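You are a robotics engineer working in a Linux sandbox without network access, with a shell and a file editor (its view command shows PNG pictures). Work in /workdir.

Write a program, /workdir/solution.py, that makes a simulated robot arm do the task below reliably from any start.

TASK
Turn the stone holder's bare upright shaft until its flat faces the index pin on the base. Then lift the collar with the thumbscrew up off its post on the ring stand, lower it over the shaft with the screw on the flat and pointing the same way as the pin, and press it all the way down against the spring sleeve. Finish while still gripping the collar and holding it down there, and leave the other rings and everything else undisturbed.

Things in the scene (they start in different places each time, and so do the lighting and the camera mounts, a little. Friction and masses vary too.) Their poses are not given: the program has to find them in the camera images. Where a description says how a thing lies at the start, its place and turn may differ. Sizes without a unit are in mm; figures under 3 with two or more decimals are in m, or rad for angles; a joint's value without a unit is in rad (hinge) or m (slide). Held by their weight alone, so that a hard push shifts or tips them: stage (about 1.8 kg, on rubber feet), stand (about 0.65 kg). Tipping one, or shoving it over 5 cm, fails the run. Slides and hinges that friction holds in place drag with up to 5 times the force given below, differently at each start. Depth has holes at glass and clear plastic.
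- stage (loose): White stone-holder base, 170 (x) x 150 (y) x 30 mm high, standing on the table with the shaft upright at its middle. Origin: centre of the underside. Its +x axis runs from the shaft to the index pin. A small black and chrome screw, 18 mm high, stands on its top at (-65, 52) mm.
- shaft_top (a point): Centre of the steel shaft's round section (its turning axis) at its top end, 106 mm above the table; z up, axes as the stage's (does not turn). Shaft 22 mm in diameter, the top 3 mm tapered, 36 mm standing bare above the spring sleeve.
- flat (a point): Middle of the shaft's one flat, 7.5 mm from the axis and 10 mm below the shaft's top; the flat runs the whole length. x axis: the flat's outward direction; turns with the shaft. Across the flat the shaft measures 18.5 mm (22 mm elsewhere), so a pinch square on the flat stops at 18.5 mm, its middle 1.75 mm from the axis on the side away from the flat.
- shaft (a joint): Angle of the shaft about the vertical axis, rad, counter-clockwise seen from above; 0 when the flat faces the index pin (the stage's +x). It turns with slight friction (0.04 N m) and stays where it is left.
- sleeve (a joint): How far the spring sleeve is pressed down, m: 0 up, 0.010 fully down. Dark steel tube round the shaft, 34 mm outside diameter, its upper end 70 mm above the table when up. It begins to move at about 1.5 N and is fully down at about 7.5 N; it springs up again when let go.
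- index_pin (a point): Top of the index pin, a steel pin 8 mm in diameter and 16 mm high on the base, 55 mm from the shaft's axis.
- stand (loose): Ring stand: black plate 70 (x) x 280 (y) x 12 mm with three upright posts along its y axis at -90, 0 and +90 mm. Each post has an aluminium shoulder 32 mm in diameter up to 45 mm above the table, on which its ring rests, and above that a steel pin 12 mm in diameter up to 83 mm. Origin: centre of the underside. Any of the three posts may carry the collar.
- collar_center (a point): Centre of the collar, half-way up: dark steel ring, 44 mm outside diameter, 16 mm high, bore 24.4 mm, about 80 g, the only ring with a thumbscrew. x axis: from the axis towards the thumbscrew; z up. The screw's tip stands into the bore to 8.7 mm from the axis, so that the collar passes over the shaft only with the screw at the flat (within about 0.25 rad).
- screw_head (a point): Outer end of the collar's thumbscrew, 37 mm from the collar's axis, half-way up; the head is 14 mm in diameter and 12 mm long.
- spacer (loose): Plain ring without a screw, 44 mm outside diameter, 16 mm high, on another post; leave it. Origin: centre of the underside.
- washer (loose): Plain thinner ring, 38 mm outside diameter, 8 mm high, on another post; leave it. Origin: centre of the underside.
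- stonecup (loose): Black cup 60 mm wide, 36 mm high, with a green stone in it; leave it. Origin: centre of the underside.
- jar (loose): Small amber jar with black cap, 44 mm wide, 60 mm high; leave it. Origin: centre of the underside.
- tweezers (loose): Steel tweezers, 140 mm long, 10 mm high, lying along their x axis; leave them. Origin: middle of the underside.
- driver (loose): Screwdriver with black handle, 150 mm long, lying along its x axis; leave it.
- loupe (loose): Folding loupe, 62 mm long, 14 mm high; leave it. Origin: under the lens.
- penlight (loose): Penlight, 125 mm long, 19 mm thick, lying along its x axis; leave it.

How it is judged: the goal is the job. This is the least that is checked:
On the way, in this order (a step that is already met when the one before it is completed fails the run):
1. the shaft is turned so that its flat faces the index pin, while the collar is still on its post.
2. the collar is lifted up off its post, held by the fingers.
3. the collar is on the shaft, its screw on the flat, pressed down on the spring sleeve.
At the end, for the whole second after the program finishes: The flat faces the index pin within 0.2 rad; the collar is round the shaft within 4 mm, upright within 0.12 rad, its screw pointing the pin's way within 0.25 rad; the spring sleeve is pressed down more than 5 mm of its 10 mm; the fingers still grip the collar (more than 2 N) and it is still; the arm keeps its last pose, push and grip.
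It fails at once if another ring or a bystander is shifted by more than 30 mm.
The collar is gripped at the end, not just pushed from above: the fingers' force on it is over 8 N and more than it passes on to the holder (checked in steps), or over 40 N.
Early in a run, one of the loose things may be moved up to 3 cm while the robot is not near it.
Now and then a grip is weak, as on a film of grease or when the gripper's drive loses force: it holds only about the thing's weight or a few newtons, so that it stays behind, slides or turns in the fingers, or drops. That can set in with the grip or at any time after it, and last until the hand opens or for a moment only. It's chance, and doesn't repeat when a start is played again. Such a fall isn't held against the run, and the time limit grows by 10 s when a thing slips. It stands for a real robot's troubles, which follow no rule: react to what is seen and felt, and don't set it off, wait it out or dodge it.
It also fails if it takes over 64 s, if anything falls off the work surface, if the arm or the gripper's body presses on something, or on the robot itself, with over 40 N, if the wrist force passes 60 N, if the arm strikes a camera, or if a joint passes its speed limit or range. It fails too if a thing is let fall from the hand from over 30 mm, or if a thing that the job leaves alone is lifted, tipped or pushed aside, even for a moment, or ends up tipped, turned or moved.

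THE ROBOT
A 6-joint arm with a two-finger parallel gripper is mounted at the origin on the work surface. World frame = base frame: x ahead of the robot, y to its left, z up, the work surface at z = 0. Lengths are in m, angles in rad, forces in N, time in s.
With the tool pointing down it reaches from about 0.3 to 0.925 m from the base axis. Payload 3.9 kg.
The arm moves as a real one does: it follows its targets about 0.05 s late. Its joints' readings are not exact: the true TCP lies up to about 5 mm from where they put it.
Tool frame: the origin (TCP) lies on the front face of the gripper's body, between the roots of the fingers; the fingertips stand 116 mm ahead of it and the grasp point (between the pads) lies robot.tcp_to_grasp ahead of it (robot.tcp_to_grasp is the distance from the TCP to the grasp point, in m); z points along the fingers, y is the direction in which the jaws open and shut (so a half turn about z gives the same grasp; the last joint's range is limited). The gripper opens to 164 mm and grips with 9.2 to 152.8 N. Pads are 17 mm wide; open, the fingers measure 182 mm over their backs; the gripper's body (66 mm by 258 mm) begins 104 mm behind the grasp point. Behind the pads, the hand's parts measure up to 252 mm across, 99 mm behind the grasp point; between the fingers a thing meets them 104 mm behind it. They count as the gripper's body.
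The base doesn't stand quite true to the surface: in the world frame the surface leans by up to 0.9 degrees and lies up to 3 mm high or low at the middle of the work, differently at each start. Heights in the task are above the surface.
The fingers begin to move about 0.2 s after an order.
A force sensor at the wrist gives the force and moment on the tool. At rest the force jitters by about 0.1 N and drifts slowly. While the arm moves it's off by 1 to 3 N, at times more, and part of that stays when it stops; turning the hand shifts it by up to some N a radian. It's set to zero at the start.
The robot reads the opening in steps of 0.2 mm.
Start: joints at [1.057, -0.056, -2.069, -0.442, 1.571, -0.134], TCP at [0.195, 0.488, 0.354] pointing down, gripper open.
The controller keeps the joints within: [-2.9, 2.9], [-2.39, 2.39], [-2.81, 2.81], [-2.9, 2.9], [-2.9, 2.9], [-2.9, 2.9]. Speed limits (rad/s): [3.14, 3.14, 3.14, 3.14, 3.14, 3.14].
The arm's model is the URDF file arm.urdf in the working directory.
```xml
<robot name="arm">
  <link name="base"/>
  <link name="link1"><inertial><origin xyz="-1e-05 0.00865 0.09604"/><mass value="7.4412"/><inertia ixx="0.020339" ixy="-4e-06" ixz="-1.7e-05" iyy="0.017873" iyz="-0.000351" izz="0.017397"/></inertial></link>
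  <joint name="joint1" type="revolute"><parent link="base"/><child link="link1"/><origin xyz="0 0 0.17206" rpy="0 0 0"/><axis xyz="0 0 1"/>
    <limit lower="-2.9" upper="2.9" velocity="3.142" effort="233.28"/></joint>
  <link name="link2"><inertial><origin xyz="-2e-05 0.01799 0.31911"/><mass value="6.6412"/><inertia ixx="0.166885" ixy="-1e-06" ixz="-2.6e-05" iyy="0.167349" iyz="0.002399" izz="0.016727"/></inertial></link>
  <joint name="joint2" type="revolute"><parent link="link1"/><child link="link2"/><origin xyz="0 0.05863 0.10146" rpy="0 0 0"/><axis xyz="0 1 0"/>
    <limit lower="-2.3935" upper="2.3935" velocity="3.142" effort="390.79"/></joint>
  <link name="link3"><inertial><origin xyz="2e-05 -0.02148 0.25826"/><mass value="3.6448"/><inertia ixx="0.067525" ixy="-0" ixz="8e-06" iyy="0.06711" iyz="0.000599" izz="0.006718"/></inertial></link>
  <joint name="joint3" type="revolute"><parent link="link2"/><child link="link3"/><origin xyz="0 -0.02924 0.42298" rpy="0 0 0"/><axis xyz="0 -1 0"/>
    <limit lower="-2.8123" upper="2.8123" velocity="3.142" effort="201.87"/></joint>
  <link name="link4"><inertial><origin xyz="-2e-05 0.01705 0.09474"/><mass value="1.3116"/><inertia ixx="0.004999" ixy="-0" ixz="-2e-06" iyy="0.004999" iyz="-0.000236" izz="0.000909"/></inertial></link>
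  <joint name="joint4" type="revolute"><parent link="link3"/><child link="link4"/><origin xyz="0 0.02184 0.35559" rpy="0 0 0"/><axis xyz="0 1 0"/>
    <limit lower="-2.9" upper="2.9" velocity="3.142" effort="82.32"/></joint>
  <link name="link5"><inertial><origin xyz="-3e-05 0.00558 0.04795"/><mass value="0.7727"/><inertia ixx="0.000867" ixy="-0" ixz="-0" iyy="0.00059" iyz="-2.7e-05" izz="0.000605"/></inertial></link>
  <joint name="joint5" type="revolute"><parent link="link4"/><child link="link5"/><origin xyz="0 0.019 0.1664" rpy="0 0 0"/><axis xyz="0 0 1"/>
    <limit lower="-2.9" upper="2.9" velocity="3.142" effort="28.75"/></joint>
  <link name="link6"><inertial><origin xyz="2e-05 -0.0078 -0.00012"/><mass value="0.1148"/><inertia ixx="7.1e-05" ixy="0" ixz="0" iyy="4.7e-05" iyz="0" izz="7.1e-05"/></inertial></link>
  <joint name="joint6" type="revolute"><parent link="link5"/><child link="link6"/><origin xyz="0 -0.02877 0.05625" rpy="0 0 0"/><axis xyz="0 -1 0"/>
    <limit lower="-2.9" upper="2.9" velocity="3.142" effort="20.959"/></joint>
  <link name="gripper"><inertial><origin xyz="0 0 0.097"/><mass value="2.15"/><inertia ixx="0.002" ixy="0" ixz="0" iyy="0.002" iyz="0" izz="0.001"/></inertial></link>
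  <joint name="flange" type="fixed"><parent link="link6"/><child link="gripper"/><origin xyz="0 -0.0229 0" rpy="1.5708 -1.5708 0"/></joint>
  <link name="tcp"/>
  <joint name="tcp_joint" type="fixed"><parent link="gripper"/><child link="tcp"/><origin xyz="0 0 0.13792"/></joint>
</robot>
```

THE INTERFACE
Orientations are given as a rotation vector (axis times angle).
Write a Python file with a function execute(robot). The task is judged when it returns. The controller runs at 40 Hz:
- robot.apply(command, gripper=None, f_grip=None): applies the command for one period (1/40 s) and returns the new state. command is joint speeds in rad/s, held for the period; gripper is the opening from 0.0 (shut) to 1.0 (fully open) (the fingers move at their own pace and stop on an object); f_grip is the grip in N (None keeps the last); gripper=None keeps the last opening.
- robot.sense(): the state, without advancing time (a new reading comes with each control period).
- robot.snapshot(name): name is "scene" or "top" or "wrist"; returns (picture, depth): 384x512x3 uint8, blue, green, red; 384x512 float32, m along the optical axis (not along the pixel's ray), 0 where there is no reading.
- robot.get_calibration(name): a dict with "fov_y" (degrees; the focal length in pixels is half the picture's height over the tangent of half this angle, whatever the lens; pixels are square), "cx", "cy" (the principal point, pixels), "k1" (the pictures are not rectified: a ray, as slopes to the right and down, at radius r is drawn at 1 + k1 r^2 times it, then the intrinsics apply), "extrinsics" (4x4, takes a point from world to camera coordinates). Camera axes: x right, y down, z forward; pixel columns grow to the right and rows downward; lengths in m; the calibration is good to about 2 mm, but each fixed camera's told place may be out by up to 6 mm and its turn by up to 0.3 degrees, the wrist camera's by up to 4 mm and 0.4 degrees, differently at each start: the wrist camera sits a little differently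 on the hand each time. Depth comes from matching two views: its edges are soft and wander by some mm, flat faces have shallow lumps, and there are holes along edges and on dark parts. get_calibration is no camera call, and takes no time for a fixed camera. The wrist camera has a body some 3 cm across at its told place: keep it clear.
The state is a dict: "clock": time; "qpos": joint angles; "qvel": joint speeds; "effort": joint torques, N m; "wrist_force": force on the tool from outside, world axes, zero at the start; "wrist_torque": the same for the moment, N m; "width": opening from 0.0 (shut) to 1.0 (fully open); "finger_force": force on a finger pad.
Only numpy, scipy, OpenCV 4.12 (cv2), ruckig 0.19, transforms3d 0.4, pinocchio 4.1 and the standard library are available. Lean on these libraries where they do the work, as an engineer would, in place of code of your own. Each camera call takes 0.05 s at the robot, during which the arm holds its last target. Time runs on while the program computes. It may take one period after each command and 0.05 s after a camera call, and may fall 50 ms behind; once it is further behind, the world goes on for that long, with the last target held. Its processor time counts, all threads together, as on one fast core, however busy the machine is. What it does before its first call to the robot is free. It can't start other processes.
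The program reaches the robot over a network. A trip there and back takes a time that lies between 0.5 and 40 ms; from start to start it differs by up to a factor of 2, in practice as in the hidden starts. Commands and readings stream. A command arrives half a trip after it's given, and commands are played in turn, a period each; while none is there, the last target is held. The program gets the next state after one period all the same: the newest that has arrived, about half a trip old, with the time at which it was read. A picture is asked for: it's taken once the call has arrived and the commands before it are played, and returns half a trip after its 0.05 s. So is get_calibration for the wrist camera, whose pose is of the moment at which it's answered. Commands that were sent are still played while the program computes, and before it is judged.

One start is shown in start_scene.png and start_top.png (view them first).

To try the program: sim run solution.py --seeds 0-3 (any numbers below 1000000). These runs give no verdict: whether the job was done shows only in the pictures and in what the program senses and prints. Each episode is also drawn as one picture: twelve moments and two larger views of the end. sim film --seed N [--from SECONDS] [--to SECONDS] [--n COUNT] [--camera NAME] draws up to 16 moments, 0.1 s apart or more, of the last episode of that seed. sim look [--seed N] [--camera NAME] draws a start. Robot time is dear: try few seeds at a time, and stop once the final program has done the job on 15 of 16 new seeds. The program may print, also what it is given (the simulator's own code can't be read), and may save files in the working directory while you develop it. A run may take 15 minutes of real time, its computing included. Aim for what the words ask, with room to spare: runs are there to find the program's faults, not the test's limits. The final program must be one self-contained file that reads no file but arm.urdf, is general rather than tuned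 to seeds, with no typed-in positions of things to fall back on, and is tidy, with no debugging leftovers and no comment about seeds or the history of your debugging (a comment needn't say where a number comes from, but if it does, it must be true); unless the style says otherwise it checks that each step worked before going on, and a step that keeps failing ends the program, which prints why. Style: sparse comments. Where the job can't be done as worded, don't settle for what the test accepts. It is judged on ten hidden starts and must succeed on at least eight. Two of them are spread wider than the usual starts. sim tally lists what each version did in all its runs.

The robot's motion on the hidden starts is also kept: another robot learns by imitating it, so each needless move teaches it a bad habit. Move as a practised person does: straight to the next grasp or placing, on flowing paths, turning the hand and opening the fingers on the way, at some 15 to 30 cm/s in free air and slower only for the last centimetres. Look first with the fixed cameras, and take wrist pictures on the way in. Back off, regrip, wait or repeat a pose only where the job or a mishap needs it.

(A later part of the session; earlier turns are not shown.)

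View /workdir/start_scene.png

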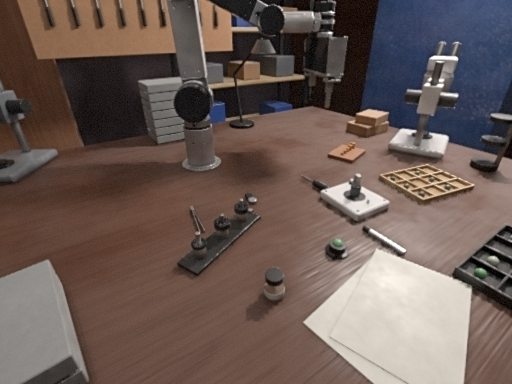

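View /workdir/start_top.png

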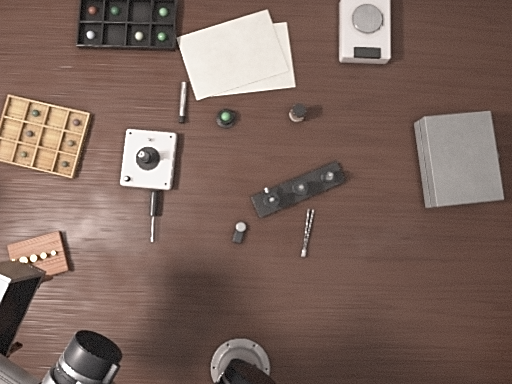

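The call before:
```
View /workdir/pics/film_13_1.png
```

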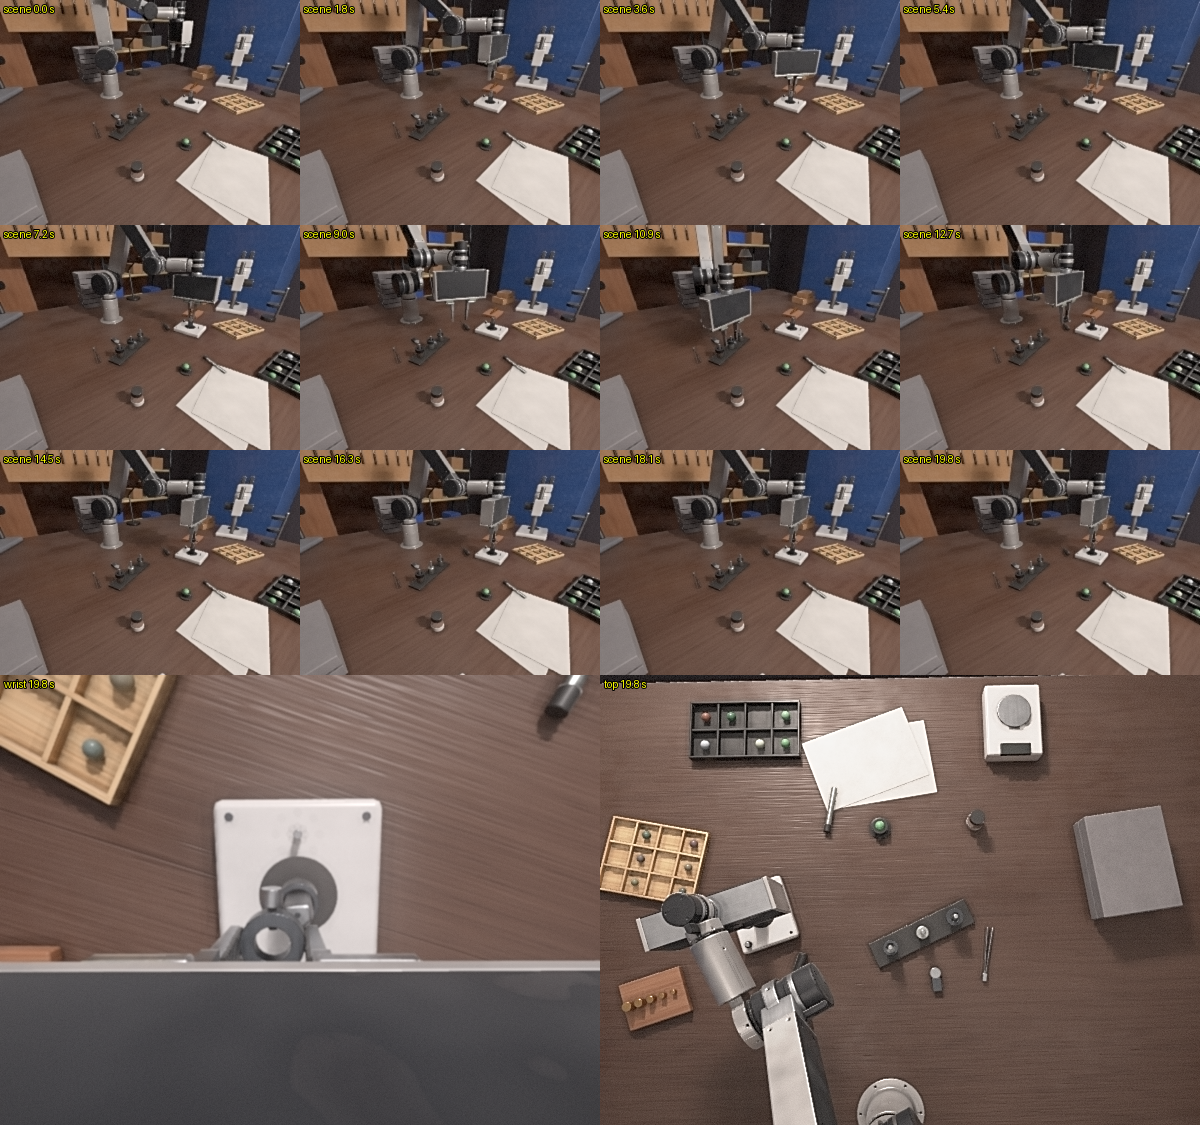

